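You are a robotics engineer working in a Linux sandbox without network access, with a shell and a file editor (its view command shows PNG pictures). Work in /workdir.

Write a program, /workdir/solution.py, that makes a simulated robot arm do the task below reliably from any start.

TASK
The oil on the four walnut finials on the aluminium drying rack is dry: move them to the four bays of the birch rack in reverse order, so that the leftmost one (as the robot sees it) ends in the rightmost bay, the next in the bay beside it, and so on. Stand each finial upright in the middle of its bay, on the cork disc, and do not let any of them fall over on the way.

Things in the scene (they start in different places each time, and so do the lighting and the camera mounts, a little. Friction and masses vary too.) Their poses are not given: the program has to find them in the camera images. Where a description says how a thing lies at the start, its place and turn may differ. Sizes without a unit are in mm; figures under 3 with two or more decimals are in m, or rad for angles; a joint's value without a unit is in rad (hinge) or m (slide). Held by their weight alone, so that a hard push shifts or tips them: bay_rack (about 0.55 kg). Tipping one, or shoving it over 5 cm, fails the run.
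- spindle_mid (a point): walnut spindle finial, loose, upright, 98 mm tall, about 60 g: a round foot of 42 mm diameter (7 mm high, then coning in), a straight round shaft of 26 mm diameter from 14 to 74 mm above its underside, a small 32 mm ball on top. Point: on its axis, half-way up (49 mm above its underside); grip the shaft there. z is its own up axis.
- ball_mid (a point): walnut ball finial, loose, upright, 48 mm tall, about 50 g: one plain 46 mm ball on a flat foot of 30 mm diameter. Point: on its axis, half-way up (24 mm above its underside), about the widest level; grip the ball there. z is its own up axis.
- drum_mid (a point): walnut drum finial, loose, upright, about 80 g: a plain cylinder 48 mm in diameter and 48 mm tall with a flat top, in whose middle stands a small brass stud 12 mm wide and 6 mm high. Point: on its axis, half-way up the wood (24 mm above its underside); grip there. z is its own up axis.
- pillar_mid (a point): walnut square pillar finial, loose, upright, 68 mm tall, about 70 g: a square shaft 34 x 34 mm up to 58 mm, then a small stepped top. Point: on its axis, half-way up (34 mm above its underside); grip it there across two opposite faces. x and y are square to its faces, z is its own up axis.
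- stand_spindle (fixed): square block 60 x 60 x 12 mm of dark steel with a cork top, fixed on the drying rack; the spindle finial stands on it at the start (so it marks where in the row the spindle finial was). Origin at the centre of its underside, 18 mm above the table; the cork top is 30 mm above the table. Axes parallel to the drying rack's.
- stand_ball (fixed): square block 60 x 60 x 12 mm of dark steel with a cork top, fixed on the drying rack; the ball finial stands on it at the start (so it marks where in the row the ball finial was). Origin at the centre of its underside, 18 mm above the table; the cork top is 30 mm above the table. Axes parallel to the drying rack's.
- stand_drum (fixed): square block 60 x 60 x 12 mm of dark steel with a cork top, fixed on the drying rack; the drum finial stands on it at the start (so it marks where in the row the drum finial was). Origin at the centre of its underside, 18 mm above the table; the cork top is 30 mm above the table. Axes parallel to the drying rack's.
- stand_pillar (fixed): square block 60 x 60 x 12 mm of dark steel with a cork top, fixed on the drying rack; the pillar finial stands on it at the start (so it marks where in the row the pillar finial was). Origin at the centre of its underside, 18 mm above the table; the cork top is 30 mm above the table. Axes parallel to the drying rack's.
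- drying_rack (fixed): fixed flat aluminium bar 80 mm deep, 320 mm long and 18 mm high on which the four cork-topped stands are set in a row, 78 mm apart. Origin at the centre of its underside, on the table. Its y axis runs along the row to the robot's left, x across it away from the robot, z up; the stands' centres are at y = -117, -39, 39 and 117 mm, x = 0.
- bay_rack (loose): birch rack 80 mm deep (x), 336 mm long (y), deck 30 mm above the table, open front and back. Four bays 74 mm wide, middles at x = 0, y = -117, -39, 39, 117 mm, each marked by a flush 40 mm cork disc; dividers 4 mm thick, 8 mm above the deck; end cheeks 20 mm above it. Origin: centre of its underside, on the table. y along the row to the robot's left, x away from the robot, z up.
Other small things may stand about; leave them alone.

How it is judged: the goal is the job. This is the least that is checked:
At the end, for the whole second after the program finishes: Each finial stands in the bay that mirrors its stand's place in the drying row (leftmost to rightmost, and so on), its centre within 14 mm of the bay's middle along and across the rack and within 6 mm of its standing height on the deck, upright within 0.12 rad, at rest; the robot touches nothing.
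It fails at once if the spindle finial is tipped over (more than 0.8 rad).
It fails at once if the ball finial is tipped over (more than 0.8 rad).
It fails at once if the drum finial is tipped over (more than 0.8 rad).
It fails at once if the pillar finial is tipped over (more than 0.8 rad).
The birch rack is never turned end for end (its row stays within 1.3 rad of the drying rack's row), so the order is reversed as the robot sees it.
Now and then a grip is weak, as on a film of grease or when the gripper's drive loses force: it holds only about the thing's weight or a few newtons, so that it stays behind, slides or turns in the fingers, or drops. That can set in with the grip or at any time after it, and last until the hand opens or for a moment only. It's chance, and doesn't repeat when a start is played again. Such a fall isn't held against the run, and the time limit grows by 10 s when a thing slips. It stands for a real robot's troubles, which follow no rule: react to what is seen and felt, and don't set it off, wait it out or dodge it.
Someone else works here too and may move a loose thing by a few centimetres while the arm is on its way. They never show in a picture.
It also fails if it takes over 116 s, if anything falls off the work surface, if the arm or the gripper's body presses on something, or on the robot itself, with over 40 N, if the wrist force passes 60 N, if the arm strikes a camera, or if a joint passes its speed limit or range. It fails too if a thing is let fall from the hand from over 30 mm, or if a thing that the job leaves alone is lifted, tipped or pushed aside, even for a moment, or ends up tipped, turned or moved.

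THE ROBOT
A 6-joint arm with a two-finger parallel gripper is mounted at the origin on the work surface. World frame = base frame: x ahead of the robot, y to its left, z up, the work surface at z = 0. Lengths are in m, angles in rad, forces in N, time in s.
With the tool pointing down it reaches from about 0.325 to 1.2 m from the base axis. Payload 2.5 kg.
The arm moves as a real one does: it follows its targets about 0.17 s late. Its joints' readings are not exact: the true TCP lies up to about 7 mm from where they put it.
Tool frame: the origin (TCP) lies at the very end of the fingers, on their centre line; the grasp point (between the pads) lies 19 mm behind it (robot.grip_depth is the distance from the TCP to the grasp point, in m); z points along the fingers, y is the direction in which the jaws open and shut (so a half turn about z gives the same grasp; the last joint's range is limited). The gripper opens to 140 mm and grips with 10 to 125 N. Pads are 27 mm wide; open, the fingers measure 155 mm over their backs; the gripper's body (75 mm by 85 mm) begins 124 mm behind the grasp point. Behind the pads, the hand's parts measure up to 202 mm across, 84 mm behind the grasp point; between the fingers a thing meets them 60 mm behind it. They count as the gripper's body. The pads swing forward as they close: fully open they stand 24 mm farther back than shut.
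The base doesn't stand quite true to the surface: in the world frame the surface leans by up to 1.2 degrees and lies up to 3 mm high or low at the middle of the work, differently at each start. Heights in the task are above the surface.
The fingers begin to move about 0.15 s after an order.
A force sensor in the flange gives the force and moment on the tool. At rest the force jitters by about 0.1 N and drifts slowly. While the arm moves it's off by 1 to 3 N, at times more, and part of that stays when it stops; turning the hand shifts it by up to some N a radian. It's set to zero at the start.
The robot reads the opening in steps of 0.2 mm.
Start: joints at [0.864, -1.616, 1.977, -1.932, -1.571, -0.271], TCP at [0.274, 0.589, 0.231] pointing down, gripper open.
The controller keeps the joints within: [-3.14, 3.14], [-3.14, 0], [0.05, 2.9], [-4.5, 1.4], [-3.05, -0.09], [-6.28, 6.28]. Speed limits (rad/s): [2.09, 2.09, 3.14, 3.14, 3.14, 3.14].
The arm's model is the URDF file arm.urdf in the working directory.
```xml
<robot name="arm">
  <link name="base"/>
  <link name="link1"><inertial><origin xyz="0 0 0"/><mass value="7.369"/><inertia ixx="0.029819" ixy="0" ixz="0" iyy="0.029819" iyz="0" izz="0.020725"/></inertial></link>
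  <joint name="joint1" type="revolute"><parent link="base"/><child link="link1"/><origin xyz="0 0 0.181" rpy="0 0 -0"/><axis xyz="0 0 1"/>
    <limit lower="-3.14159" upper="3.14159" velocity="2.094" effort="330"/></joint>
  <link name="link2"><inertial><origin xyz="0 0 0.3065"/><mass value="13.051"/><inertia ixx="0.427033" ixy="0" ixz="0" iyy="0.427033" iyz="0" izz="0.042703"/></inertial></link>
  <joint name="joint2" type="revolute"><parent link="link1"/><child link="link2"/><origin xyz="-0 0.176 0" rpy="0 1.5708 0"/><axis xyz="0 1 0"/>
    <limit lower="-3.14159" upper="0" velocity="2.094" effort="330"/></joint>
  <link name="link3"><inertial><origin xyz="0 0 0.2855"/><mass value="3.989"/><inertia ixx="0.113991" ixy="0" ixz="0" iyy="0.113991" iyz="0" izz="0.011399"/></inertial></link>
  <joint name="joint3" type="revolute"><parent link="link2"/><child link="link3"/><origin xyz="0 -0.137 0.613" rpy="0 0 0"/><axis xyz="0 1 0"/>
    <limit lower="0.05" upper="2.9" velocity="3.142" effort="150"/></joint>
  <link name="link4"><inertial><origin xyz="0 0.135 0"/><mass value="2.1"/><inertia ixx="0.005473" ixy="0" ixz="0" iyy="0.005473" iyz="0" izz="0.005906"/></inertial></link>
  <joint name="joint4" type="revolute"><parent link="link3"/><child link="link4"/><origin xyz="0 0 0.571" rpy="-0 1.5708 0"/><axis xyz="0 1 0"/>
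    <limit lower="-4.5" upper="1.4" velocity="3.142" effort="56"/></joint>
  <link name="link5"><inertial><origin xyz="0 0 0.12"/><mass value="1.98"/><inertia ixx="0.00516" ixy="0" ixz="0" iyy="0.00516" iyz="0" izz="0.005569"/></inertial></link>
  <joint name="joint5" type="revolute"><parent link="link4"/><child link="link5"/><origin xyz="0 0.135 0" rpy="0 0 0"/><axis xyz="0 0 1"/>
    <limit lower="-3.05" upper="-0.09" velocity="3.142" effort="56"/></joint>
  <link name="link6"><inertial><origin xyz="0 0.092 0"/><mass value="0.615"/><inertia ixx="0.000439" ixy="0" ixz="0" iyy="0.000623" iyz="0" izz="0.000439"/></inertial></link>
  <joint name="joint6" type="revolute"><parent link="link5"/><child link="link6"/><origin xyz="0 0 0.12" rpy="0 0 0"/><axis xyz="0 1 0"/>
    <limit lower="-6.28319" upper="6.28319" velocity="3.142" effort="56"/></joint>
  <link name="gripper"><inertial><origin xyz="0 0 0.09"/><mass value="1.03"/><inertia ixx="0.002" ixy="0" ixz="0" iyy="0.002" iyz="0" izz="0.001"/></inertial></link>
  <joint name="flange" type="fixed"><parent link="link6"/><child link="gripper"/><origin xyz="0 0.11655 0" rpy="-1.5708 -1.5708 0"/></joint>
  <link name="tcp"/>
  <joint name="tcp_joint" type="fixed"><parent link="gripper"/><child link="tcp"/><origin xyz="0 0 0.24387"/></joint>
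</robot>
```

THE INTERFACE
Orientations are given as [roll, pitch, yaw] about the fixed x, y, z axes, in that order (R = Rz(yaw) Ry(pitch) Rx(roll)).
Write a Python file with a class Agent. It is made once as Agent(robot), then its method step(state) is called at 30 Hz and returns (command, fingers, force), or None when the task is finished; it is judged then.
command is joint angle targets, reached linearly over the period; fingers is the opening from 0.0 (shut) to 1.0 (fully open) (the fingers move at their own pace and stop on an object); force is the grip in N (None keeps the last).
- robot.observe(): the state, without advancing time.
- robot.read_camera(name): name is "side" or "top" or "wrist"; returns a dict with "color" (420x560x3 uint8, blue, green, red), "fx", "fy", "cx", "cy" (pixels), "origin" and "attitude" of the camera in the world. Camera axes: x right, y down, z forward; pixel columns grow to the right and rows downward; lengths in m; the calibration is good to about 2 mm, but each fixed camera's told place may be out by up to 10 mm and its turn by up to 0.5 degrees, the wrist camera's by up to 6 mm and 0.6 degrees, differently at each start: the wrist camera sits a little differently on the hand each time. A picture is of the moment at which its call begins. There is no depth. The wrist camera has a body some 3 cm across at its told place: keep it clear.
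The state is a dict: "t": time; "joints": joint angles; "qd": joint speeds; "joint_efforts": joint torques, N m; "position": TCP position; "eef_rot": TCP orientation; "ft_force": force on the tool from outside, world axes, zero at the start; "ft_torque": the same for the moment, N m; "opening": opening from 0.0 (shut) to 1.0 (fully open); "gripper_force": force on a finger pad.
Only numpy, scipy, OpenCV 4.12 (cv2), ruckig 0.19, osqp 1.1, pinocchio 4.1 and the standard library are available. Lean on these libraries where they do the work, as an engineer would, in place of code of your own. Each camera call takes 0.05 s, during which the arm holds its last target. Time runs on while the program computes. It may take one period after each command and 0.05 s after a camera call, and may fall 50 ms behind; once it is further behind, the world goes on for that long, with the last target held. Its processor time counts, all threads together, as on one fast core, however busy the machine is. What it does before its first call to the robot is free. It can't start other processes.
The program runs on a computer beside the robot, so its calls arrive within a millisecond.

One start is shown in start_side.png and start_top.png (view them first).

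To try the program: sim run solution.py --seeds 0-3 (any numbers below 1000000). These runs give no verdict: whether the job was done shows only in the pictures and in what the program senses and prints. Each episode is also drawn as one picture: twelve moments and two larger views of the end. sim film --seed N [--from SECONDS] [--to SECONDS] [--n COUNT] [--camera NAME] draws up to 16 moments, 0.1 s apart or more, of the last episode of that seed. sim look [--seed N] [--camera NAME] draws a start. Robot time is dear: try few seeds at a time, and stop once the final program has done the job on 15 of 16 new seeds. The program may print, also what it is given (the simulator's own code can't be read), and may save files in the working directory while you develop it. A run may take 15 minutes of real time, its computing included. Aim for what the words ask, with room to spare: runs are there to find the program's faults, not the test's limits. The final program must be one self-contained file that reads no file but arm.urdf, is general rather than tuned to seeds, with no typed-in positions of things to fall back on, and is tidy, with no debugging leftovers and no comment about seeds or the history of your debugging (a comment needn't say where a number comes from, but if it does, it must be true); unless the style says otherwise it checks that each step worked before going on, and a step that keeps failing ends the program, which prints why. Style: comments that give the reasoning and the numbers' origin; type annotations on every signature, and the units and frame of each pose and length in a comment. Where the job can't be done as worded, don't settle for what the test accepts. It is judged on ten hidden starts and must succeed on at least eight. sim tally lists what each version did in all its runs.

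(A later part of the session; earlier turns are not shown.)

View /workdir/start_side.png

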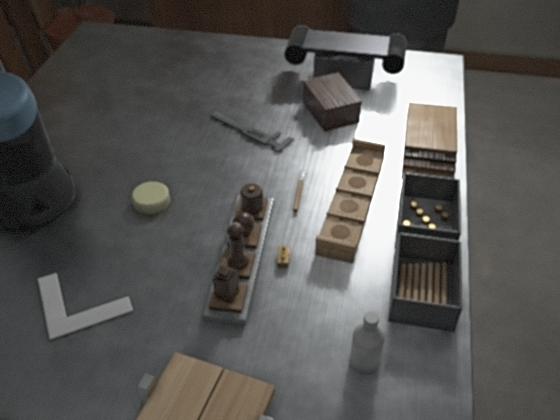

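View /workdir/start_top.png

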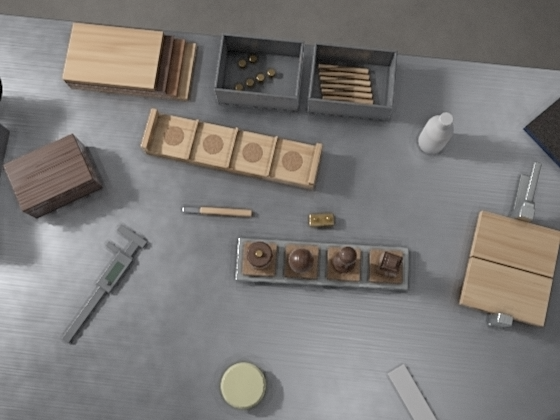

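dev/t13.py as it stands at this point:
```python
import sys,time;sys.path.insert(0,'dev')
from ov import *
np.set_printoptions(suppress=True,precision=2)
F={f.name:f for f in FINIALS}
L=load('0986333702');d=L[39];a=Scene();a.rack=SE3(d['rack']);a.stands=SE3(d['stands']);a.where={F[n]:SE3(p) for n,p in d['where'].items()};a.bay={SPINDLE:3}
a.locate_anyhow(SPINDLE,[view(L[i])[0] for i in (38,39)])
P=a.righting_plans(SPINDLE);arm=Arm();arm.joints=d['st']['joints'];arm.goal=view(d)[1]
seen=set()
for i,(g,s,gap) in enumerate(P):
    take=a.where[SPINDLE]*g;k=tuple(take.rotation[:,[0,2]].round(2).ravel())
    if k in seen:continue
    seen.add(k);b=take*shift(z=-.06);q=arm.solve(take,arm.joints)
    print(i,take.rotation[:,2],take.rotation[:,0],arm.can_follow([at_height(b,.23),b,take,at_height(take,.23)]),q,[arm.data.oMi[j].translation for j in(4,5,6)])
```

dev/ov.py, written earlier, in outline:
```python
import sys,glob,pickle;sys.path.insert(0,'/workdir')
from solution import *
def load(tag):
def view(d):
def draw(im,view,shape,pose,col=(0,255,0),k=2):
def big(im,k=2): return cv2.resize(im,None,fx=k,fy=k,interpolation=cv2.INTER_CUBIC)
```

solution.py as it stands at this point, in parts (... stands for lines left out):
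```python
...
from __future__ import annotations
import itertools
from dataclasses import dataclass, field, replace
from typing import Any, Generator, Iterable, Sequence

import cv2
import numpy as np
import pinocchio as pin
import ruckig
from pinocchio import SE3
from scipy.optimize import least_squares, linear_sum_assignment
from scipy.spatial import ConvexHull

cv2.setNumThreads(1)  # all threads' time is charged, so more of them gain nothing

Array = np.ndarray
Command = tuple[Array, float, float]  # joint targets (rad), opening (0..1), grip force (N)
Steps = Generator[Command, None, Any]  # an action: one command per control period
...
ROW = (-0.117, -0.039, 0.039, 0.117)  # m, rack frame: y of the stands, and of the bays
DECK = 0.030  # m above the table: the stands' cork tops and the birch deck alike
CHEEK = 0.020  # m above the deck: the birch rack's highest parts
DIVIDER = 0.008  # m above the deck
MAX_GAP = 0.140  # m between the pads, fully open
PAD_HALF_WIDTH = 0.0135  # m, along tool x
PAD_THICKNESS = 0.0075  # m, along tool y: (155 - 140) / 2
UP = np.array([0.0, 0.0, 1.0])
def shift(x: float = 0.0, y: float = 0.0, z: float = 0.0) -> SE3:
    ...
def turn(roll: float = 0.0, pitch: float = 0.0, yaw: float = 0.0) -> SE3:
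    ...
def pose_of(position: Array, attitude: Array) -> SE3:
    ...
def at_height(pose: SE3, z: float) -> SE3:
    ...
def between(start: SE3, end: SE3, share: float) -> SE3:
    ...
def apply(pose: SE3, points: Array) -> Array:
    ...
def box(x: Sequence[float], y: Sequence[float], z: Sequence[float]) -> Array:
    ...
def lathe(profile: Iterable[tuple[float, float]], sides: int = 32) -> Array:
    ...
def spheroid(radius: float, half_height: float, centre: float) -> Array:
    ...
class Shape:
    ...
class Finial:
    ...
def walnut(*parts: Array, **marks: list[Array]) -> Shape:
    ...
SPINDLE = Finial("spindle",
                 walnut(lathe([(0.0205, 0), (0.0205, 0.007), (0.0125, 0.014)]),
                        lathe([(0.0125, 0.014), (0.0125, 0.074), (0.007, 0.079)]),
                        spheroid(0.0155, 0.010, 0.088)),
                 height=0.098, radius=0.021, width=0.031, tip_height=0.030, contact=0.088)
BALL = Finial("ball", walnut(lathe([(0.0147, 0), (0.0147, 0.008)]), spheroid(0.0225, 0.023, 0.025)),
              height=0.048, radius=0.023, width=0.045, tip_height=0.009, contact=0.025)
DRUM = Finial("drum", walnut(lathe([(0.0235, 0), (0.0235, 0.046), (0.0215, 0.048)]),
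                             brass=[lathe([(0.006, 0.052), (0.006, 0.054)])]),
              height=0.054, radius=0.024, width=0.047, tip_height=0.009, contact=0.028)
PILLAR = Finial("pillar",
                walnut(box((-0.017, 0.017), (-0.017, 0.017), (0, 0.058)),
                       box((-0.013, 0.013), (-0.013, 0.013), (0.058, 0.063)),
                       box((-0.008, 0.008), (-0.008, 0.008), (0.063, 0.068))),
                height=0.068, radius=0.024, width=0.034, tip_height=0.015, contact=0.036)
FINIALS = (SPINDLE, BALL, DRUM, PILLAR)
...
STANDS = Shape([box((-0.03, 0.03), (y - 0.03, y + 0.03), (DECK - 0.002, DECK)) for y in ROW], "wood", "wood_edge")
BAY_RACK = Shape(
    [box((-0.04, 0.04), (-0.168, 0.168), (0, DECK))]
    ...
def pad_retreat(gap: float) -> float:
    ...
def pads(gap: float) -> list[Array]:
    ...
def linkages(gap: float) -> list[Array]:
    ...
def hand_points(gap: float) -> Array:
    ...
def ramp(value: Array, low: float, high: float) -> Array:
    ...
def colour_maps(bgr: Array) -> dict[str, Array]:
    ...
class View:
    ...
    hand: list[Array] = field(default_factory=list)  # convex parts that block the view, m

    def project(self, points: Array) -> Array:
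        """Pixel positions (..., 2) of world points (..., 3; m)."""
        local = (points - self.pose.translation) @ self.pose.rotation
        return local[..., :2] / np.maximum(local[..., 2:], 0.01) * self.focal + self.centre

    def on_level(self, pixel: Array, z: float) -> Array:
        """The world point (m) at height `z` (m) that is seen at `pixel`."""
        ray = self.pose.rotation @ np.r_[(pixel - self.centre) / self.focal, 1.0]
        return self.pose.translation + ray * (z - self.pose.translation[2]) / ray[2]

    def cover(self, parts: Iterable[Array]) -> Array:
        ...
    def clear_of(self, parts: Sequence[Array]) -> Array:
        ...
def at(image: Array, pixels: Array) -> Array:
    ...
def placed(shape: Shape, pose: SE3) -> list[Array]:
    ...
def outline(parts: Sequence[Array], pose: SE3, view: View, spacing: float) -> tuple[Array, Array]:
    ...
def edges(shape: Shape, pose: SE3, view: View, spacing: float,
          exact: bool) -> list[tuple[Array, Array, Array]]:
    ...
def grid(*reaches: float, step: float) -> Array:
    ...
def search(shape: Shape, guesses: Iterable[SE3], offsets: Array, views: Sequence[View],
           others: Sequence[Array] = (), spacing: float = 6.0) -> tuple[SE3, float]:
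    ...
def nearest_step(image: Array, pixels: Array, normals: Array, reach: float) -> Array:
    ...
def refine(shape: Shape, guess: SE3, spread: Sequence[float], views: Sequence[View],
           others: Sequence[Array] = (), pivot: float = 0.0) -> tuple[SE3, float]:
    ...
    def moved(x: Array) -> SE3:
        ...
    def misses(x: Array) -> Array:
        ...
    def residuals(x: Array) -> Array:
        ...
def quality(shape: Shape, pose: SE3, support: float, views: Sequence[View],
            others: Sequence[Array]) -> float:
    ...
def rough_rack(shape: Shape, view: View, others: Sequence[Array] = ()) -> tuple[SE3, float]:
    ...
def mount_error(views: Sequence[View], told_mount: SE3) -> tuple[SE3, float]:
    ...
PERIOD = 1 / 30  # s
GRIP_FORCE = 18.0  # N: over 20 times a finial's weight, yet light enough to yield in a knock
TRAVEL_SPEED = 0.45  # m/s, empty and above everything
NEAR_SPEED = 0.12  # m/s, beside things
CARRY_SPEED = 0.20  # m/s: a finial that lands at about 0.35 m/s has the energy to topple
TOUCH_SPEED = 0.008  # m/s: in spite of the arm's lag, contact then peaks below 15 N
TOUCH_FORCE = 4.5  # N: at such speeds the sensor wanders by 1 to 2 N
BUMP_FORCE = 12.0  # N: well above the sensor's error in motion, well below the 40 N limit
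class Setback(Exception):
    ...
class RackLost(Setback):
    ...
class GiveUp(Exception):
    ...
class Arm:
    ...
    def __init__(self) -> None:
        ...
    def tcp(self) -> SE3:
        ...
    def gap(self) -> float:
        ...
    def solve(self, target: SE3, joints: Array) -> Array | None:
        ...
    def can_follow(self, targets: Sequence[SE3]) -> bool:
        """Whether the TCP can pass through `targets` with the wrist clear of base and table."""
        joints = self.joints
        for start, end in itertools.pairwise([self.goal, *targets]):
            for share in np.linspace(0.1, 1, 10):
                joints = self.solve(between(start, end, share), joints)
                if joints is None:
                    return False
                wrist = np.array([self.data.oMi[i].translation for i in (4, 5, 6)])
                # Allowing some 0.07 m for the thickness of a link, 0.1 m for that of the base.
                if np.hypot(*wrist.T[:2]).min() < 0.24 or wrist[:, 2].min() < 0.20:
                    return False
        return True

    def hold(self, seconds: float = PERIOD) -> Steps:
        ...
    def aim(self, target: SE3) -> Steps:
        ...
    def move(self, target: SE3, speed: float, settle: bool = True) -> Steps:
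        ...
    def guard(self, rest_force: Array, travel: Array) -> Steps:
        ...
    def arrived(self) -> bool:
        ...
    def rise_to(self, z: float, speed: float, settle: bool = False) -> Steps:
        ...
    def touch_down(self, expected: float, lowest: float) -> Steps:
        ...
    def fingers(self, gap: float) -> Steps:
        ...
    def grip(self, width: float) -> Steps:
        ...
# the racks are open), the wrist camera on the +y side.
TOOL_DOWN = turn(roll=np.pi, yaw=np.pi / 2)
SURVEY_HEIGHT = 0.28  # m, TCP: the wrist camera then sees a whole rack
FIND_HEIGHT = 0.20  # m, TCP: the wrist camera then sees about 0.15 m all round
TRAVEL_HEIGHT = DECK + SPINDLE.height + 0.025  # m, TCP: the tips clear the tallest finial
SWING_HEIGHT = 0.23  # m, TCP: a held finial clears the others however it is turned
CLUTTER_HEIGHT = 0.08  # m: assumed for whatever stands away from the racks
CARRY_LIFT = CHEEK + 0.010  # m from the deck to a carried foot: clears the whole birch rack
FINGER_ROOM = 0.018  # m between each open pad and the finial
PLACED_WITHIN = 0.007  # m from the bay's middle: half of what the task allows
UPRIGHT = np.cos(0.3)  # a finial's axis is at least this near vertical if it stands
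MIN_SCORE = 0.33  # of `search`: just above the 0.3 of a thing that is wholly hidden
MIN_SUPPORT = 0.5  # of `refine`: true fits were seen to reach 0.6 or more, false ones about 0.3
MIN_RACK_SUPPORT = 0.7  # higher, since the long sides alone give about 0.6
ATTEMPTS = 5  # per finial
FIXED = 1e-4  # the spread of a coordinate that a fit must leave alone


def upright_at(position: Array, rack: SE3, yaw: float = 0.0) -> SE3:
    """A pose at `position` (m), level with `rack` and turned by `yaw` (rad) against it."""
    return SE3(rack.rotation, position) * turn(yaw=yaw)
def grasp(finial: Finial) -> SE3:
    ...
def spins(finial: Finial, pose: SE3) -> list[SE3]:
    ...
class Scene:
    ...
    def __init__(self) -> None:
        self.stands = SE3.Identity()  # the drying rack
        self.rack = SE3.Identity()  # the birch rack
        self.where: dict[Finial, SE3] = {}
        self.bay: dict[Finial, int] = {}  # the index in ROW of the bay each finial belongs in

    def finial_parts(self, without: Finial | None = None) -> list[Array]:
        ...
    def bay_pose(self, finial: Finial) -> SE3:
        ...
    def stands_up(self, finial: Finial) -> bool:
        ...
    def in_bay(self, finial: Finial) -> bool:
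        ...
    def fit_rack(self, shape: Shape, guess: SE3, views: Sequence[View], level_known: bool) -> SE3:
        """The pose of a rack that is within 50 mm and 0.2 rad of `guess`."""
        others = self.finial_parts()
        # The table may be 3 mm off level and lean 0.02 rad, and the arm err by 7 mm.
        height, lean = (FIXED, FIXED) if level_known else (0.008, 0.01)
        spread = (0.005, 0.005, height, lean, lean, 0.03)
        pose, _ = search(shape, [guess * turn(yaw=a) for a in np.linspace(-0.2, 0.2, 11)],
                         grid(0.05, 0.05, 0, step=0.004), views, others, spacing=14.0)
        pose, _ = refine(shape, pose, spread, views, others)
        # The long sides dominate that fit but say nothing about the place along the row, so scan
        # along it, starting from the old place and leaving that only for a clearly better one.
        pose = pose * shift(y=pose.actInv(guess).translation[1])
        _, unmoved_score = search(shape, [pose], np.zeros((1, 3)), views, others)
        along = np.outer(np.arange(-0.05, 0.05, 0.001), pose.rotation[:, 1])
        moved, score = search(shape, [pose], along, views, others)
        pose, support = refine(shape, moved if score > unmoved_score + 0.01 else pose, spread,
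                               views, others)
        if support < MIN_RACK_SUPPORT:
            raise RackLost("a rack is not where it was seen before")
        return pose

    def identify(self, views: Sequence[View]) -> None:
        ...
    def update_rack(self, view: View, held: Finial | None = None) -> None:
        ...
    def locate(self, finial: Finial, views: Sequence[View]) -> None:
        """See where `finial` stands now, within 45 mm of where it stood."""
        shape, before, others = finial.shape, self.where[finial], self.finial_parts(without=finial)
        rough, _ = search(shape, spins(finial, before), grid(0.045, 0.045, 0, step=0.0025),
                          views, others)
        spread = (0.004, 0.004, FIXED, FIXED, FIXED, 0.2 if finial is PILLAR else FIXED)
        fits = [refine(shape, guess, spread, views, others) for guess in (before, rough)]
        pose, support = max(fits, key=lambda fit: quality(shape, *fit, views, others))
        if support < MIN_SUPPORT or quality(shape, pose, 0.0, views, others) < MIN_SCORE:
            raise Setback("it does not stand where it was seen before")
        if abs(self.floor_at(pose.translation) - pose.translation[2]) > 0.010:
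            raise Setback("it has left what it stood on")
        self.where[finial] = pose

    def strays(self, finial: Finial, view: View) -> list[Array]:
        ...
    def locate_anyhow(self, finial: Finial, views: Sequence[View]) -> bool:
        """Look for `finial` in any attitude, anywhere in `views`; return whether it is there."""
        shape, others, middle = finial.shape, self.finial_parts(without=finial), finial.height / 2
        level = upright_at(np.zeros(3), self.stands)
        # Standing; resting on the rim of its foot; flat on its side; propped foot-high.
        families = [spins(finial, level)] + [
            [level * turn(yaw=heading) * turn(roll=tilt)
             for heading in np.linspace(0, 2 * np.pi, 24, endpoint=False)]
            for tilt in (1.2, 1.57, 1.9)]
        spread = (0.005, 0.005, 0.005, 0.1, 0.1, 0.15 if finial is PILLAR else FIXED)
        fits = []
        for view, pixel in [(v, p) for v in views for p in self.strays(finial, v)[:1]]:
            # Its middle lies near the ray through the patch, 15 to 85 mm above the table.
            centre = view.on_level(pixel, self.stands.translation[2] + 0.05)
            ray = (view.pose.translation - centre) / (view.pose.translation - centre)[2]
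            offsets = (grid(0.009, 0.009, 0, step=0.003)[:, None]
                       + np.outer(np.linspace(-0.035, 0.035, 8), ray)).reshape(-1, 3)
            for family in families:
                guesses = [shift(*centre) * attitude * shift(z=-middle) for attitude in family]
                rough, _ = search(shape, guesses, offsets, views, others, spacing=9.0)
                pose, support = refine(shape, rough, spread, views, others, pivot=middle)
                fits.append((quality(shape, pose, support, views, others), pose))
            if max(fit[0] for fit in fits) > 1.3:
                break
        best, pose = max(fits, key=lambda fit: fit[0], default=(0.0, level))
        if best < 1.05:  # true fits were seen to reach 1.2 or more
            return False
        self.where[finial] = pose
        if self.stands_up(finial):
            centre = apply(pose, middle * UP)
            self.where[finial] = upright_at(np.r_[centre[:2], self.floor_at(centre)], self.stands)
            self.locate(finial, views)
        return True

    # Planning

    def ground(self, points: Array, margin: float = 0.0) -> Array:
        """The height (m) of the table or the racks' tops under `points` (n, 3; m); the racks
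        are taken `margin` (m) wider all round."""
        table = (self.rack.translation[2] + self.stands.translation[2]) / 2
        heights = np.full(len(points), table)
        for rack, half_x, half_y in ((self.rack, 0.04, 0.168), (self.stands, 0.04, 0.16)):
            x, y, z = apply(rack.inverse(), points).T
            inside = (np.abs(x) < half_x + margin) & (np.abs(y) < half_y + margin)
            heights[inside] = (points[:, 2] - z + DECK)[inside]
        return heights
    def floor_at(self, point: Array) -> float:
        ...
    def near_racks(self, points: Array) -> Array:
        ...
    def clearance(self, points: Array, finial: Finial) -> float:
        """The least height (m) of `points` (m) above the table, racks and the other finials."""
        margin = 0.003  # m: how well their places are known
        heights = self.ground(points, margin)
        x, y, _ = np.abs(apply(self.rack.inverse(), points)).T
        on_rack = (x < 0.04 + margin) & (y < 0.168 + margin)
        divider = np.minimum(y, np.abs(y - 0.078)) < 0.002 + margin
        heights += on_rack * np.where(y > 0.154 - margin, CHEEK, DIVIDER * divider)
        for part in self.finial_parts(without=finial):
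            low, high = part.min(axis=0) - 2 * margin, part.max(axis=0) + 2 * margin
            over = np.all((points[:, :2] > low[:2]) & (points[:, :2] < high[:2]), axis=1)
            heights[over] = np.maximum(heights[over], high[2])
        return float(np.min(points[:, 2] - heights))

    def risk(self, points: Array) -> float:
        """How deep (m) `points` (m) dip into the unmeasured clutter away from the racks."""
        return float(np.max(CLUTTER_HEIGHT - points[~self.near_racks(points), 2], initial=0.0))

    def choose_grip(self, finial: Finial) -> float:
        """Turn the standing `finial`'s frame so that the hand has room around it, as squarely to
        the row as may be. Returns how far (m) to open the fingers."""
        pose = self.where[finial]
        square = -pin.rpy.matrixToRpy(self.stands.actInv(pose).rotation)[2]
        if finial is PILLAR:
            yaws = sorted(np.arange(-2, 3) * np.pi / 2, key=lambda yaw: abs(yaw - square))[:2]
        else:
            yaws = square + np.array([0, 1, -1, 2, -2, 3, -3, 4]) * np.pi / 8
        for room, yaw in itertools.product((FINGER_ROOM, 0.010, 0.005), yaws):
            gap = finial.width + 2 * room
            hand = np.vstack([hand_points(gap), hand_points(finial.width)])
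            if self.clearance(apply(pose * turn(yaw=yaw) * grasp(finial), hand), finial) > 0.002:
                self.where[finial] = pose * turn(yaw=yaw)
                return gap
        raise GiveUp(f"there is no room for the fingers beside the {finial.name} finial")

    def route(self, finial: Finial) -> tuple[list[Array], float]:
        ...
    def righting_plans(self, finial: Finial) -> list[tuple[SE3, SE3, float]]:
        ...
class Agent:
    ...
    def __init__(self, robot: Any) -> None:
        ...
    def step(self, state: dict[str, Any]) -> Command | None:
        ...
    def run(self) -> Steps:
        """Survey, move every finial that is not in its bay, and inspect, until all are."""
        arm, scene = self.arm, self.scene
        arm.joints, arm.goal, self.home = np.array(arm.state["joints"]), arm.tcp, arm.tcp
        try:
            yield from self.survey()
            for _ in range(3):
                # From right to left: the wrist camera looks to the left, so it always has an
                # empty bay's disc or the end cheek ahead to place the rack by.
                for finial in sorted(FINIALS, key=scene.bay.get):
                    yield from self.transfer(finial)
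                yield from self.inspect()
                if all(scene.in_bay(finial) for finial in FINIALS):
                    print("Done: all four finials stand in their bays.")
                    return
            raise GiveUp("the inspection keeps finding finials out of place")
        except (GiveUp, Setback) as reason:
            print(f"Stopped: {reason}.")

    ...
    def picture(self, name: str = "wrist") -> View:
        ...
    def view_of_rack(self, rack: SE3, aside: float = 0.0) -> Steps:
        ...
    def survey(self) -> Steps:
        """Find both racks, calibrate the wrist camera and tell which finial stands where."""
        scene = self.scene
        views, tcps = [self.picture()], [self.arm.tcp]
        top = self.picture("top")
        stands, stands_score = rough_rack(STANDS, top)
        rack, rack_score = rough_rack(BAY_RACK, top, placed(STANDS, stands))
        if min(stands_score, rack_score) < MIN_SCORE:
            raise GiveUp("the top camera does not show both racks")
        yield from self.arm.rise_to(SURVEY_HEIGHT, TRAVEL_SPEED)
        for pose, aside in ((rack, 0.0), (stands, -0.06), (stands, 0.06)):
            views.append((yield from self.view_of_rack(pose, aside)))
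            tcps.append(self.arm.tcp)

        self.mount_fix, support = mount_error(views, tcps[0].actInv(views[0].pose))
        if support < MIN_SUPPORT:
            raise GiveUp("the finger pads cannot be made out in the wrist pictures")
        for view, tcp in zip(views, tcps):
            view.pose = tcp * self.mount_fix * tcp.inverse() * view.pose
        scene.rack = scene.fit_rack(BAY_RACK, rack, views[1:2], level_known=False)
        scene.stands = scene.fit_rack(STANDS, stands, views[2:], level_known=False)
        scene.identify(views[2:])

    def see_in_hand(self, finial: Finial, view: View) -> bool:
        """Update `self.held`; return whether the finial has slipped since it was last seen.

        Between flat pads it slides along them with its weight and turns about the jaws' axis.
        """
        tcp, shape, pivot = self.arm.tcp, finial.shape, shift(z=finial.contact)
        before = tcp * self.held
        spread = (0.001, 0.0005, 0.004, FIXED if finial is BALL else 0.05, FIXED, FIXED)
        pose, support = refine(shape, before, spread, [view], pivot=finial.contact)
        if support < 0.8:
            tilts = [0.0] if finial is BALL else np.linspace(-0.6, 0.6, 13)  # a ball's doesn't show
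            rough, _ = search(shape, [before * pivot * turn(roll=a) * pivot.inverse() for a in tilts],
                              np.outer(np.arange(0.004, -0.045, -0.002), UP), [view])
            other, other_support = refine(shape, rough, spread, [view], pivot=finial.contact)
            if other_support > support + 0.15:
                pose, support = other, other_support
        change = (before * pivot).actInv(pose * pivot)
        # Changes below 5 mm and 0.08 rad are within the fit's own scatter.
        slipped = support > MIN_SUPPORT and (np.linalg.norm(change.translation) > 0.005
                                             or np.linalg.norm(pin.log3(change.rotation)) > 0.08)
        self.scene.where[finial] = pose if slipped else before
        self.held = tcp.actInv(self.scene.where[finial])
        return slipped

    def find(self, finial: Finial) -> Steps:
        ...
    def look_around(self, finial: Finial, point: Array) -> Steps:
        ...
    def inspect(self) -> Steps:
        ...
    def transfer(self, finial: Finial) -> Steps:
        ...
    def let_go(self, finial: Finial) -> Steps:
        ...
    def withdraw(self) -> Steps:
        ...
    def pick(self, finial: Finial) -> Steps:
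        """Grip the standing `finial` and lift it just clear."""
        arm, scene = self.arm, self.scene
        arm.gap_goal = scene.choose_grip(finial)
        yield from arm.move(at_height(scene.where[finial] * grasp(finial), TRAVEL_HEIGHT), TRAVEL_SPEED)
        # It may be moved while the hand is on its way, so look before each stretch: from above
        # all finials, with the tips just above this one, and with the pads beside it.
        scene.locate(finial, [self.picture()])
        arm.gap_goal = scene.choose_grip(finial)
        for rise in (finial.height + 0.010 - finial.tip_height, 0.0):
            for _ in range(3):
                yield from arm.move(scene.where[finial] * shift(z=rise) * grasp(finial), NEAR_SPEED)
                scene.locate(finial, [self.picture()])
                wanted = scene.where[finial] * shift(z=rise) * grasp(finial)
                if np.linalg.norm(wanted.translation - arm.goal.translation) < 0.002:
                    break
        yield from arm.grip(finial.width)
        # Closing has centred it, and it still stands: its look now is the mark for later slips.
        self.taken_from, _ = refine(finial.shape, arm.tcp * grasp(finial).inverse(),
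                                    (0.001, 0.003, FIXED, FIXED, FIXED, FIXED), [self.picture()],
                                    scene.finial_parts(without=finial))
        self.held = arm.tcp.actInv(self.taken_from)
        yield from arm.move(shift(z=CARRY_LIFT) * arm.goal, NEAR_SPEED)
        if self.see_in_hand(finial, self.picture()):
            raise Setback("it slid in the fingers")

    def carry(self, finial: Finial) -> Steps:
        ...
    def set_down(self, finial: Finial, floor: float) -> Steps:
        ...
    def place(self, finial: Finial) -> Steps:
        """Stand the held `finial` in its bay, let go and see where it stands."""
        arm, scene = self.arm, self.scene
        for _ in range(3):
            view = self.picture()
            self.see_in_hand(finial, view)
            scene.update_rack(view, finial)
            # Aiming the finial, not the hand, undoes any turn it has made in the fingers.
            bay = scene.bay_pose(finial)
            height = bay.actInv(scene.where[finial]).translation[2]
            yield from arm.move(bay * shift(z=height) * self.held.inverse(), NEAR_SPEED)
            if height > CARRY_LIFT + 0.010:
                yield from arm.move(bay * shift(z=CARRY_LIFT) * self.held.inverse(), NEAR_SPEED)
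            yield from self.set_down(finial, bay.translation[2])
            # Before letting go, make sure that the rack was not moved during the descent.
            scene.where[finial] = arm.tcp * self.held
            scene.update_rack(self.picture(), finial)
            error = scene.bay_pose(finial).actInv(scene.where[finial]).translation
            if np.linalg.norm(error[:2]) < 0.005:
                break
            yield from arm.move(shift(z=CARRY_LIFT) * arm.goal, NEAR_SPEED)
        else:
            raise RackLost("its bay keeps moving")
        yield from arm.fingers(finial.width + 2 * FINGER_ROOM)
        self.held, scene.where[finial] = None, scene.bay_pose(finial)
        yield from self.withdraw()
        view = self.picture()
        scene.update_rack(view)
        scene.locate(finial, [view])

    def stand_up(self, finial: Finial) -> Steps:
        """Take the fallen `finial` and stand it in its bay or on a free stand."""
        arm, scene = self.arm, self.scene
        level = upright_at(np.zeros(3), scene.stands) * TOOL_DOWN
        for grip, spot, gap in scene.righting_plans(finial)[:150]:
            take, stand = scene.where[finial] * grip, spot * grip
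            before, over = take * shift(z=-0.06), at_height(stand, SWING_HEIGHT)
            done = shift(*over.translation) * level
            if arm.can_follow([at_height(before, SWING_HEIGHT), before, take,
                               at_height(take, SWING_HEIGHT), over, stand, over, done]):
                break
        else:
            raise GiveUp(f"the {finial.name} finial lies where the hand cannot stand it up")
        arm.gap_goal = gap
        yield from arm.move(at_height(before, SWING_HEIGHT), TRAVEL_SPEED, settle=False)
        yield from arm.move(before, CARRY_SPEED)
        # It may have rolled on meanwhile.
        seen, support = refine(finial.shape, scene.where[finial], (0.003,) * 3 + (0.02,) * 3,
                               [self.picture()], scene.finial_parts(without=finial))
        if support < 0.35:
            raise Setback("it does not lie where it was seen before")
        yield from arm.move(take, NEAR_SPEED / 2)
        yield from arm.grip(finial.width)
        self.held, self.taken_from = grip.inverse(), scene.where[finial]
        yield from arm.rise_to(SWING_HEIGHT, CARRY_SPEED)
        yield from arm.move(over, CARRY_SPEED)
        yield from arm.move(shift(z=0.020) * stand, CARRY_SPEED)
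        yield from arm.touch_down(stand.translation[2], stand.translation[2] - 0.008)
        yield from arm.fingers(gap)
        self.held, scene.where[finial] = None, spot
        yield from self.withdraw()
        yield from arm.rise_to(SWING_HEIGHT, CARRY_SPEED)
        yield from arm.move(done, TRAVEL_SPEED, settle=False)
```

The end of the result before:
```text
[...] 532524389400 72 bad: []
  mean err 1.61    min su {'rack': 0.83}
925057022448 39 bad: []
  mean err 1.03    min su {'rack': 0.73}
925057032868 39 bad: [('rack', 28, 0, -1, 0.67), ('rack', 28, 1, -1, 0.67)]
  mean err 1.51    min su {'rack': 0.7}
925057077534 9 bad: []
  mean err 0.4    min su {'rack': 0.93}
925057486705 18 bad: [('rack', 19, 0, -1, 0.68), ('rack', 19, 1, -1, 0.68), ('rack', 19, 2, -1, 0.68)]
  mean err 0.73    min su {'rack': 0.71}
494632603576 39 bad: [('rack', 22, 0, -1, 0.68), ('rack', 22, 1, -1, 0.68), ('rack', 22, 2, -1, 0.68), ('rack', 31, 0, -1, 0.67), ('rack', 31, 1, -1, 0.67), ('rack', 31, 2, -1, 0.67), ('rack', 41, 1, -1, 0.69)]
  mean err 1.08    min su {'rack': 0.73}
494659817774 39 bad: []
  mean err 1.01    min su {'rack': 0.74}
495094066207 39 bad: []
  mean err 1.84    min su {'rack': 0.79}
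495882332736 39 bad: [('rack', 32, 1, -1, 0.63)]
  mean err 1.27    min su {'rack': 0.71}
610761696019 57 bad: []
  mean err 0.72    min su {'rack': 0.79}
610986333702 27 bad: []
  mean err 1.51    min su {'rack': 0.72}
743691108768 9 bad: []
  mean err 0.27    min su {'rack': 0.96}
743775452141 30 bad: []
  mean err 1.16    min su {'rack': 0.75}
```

```bash
cd /workdir; python3 - <<'E'
s=open('dev/part1.py').read()
s=s.replace("import ConvexHull","import ConvexHull, KDTree")
open('dev/part1.py','w').write(s)
s=open('dev/part2.py').read()
def rep(a,b):
    global s
    assert a in s,a
    s=s.replace(a,b)
rep("MIN_RACK_SUPPORT = 0.7  # higher, since the long sides alone give about 0.6\n","")
rep("MIN_RACK_SUPPORT","MIN_SUPPORT")
rep("true fits were seen to reach 0.6 or more, false ones about 0.3","true fits mostly reach 0.6 or more, false ones about 0.3")
rep("if best < 1.05:  # true fits were seen to reach 1.2 or more","if best < 0.9:  # true fits reach about 1.0 in a dark corner, 1.5 in the open")
rep('''                # Allowing some 0.07 m for the thickness of a link, 0.1 m for that of the base.
                if np.hypot(*wrist.T[:2]).min() < 0.24 or wrist[:, 2].min() < 0.20:
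''','''                # Wide margins, as the model gives no thickness for the links or the base.
                lowest = np.where(np.hypot(wrist[:, 0], wrist[:, 1]) < 0.24, 0.38, 0.20)
                if np.any(wrist[:, 2] < lowest):
''')
rep('''        self.bay: dict[Finial, int] = {}  # the index in ROW of the bay each finial belongs in
''','''        self.bay: dict[Finial, int] = {}  # the index in ROW of the bay each finial belongs in
        self.litter = KDTree(np.zeros((0, 2)))  # x, y (m) of small things near a dropped finial
''')
rep('''            self.locate(finial, views)
        return True
''','''            self.locate(finial, views)
        self.note_litter(views)
        return True

    def note_litter(self, views: Sequence[View]) -> None:
        """Note the wooden and brass things on the table, for the fingers to keep off them."""
        known = self.finial_parts() + placed(BAY_RACK, self.rack) + placed(STANDS, self.stands)
        spots = []
        for view in views:
            mask = ((view.maps["wood"] > 0.8) & view.clear_of(known)).astype(np.uint8)
            mask = cv2.morphologyEx(mask, cv2.MORPH_OPEN, np.ones((6, 6), np.uint8))
            pixels = 3 * np.argwhere(mask[::3, ::3])[:, ::-1]
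            spots.append(view.on_level(pixels, self.stands.translation[2] + LITTER_HEIGHT / 2))
        self.litter = KDTree(np.vstack(spots)[:, :2])
''')
rep("CARRY_LIFT = CHEEK","LITTER_HEIGHT = 0.015  # m: assumed for the small things that lie between the racks\nCARRY_LIFT = CHEEK")
rep('''        for part in self.finial_parts(without=finial):
            low,''','''        littered = self.litter.query(points[:, :2])[0] < 2 * margin
        heights[littered] = np.maximum(heights[littered], self.stands.translation[2] + LITTER_HEIGHT)
        for part in self.finial_parts(without=finial):
            low,''')
rep('''above the table, racks and the other finials."""''','''above all that is known but `finial`."""''')
a=s.index("    def choose_grip");b=s.index("    def route")
s=s[:a]+'''    def choose_grip(self, finial: Finial) -> tuple[SE3, float]:
        """A grip of the standing `finial` with room for the hand, as square to the row as may be.

        Turns the finial's frame to suit, and returns the TCP's pose in that frame and how far (m)
        to open. Beside a rack, where a finial may have dropped, the grip may be higher than usual.
        """
        pose = self.where[finial]
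        square = -pin.rpy.matrixToRpy(self.stands.actInv(pose).rotation)[2]
        if finial is PILLAR:
            yaws = sorted(np.arange(-2, 3) * np.pi / 2, key=lambda yaw: abs(yaw - square))[:2]
        else:
            yaws = square + np.array([0, 1, -1, 2, -2, 3, -3, 4]) * np.pi / 8
        # The ball's widest level has to stay between the pads.
        rises = (0.0, 0.010) if finial is BALL else (0.0, 0.012, 0.020, 0.026)
        for room, rise, yaw in itertools.product((FINGER_ROOM, 0.010, 0.005), rises, yaws):
            grip, gap = shift(z=rise) * grasp(finial), finial.width + 2 * room
            hand = np.vstack([hand_points(gap), hand_points(finial.width)])
            if self.clearance(apply(pose * turn(yaw=yaw) * grip, hand), finial) > 0.002:
                self.where[finial] = pose * turn(yaw=yaw)
                return grip, gap
        raise GiveUp(f"there is no room for the fingers beside the {finial.name} finial")

'''+s[b:]
a=s.index("        arm.gap_goal = scene.choose_grip(finial)");b=s.index("    def carry")
s=s[:a]+'''        grip, arm.gap_goal = scene.choose_grip(finial)
        yield from arm.move(at_height(scene.where[finial] * grip, TRAVEL_HEIGHT), TRAVEL_SPEED)
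        # It may be moved while the hand is on its way, so look before each stretch: from above
        # all finials, with the tips just above this one, and with the pads beside it.
        scene.locate(finial, [self.picture()])
        grip, arm.gap_goal = scene.choose_grip(finial)
        for stage in (at_height(grip, finial.height + 0.010), grip):
            for _ in range(3):
                yield from arm.move(scene.where[finial] * stage, NEAR_SPEED)
                scene.locate(finial, [self.picture()])
                if np.linalg.norm(arm.goal.actInv(scene.where[finial] * stage).translation) < 0.002:
                    break
        yield from arm.grip(finial.width)
        # Closing has centred it, and it still stands: its look now is the mark for later slips.
        self.taken_from, _ = refine(finial.shape, arm.tcp * grip.inverse(),
                                    (0.001, 0.003, FIXED, FIXED, FIXED, FIXED), [self.picture()],
                                    scene.finial_parts(without=finial))
        self.held = arm.tcp.actInv(self.taken_from)
        yield from arm.move(shift(z=CARRY_LIFT) * arm.goal, NEAR_SPEED)
        # Here a bad grip is cheap to mend: the finial is still right above a flat place.
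        if self.see_in_hand(finial, self.picture()):
            raise Setback("it slid in the fingers")
        if arm.state["gripper_force"] < 0.7 * GRIP_FORCE:
            raise Setback("the grip is weak")

'''+s[b:]
rep('''        change = (before * pivot).actInv(pose * pivot)
        # Changes below 5 mm and 0.08 rad are within the fit's own scatter.
        slipped = support > MIN_SUPPORT and (np.linalg.norm(change.translation) > 0.005
                                             or np.linalg.norm(pin.log3(change.rotation)) > 0.08)
        self.scene.where[finial] = pose if slipped else before
        self.held = tcp.actInv(self.scene.where[finial])
        return slipped
''','''        change = before.actInv(pose)
        # The fit's own scatter: 3.5 mm sideways at the foot, 5 mm in height, 0.08 rad.
        moved = (np.linalg.norm(change.translation[:2]) > 0.0035 or abs(change.translation[2]) > 0.005
                 or np.linalg.norm(pin.log3(change.rotation)) > 0.08)
        self.scene.where[finial] = pose if moved and support > MIN_SUPPORT else before
        self.held = tcp.actInv(self.scene.where[finial])
        return moved or support < 0.35
''')
rep("        for _ in range(3):\n            view = self.picture()\n            self.see_in_hand","        for attempt in range(3):\n            view = self.picture()\n            self.see_in_hand")
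rep("            if np.linalg.norm(error[:2]) < 0.005:\n                break\n","            # Contact well above the deck is a divider or an unseen slide: worth a second look.\n            if np.linalg.norm(error[:2]) < 0.005 and (error[2] < 0.006 or attempt > 0):\n                break\n")
rep('''        seen, support = refine(finial.shape, scene.where[finial], (0.003,) * 3 + (0.02,) * 3,
                               [self.picture()]''','''        _, support = refine(finial.shape, scene.where[finial], (0.003,) * 3 + (0.02,) * 3,
                            [self.picture()]''')
open('dev/part2.py','w').write(s)
s=open('dev/part1.py').read()
a=s.index("    def on_level");b=s.index("    def cover")
s=s[:a]+'''    def on_level(self, pixels: Array, z: float) -> Array:
        """The world points (..., 3; m) at height `z` (m) that are seen at `pixels` (..., 2)."""
        slopes = (pixels - self.centre) / self.focal
        rays = slopes @ self.pose.rotation[:, :2].T + self.pose.rotation[:, 2]
        return self.pose.translation + rays * (z - self.pose.translation[2]) / rays[..., 2:]

'''+s[b:]
open('dev/part1.py','w').write(s)
E
cat dev/part1.py dev/part2.py > solution.py; FIN=1 python3 dev/t12.py | sed 's/np.float64//g' | grep bad; python3 dev/t13.py
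cat > dev/t14.py <<'E'
import sys,time;sys.path.insert(0,'dev')
from ov import *
F={f.name:f for f in FINIALS}
for tag,i,f in (('3691108768',22,PILLAR),('3775452141',11,BALL)):
    L=load(tag);d=L[i];a=Scene();a.rack=SE3(d['rack']);a.stands=SE3(d['stands']);a.where={F[n]:SE3(p) for n,p in d['where'].items()};a.bay={f:0}
    print(a.locate_anyhow(f,[view(L[j])[0] for j in (i-1,i)]),a.litter.n)
    print(a.choose_grip(f) if a.stands_up(f) else len(a.righting_plans(f)))
print(Scene().clearance(np.ones((3,3)),BALL))
E
python3 dev/t14.py
```

```text
353412529081 56 bad: []
532524389400 120 bad: []
925057022448 73 bad: [('pillar', 21, 0, (7.0), 1.0), ('pillar', 21, 1, (7.0), 1.0)]
925057032868 73 bad: []
925057077534 19 bad: [('spindle', 12, 0, -1, 0.29), ('spindle', 12, 1, -1, 0.3), ('spindle', 14, 0, -1, 0.6), ('spindle', 14, 1, -1, 0.39)]
925057486705 64 bad: []
494632603576 71 bad: []
494659817774 71 bad: []
495094066207 71 bad: []
495882332736 71 bad: []
610761696019 105 bad: []
610986333702 59 bad: [('spindle', 39, 0, -1, 0.52), ('spindle', 39, 1, -1, 0.56)]
743691108768 23 bad: []
743775452141 64 bad: [('ball', 11, 0, -1, 0.84), ('ball', 11, 1, -1, 0.34), ('ball', 12, 1, -1, 0.79)]
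0 [ 0.47  0.09 -0.88] [-0.86 -0.16 -0.48] False [-0.53 -1.85  2.84 -2.94 -1.25 -3.8 ] [array([ 0.11, -0.03,  0.37]), array([0.19, 0.08, 0.37]), array([0.28, 0.01, 0.41])]
1 [ 0.47  0.09 -0.88] [0.86 0.16 0.48] False [-0.53 -1.85  2.84 -2.94 -1.25 -0.66] [array([ 0.11, -0.03,  0.37]), array([0.19, 0.08, 0.37]), array([0.28, 0.01, 0.41])]
12 [ 0.33  0.06 -0.94] [-0.93 -0.17 -0.34] False [-0.43 -1.84  2.73 -2.75 -1.37 -3.73] [array([ 0.17, -0.04,  0.38]), array([0.23, 0.08, 0.38]), array([0.34, 0.02, 0.41])]
13 [ 0.33  0.06 -0.94] [0.93 0.17 0.34] False [-0.43 -1.84  2.73 -2.75 -1.37 -0.59] [array([ 0.17, -0.04,  0.38]), array([0.23, 0.08, 0.38]), array([0.34, 0.02, 0.41])]
33 [ 0.19  0.04 -0.98] [0.96 0.18 0.19] True [-0.35 -1.79  2.63 -2.58 -1.47 -0.53] [array([ 0.25, -0.05,  0.56]), array([0.29, 0.08, 0.56]), array([0.4 , 0.04, 0.58])]
38 [ 0.19  0.04 -0.98] [-0.96 -0.18 -0.19] True [-0.35 -1.79  2.63 -2.58 -1.47 -3.67] [array([ 0.25, -0.05,  0.56]), array([0.29, 0.08, 0.56]), array([0.4 , 0.04, 0.58])]
Traceback (most recent call last):
  File "/workdir/dev/t14.py", line 6, in <module>
    print(a.locate_anyhow(f,[view(L[j])[0] for j in (i-1,i)]),a.litter.n)
          ~~~~~~~~~~~~~~~^^^^^^^^^^^^^^^^^^^^^^^^^^^^^^^^^^^^
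  File "/workdir/solution.py", line 780, in locate_anyhow
    self.locate(finial, views)
    ~~~~~~~~~~~^^^^^^^^^^^^^^^
  File "/workdir/solution.py", line 733, in locate
    raise Setback("it does not stand where it was seen before")
solution.Setback: it does not stand where it was seen before
```

```bash
cd /workdir; python3 - <<'E'
s=open('dev/part2.py').read()
def rep(a,b):
    global s
    assert a in s,a
    s=s.replace(a,b)
rep("quality(shape, pose, 0.0, views, others) < MIN_SCORE","quality(shape, pose, support, views, others) < MIN_QUALITY")
rep("if best < 0.9:  # true fits reach about 1.0 in a dark corner, 1.5 in the open","if best < MIN_QUALITY:")
rep("MIN_SCORE = 0.33  # of `search`: just above the 0.3 of a thing that is wholly hidden\n","")
rep("ATTEMPTS = 5","MIN_QUALITY = 0.85  # of `quality`: true fits reach 1.5 in the open, about 1.0 in a dark corner\nATTEMPTS = 5")
rep("if min(stands_score, rack_score) < MIN_SCORE:","if min(stands_score, rack_score) < 0.35:  # a rack in plain view scores 0.65 to 0.9")
open('dev/part2.py','w').write(s)
E
cat dev/part1.py dev/part2.py > solution.py; python3 dev/t14.py; python3 dev/ov.py 3691108768 21 22 24 25;  grep -A22 "35.4 #25" data/r_*3691108768.txt | tail -6
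```

View /workdir/pics/m.png

```text
True 852
(SE3(array([[ 2.22044605e-16,  1.00000000e+00,  1.22464680e-16,  0.00000000e+00],[ 1.00000000e+00, -2.22044605e-16, -2.46519033e-32,  0.00000000e+00],[ 0.00000000e+00,  1.22464680e-16, -1.00000000e+00,  3.43852767e-02],[ 0.00000000e+00,  0.00000000e+00,  0.00000000e+00,  1.00000000e+00]])), 0.07)
True 1340
44
1.0
      q 0.58
 35.4 #25 locate_anyhow pillar [546.7  13.7  37.8][110.7   0.5 117.9] sc 0.31 su 0.44
      q 0.73
 35.4 #25 locate pillar [582.5  34.8   7.5][-0.3 -0.2 -9.2] sc 0.34 su 0.25
 35.4 #25 locate pillar [582.5  34.9   7.5][-0.4  0.  31.4] sc 0.34 su 0.66
>>> Stopped: there is no room for the fingers beside the pillar finial.
```

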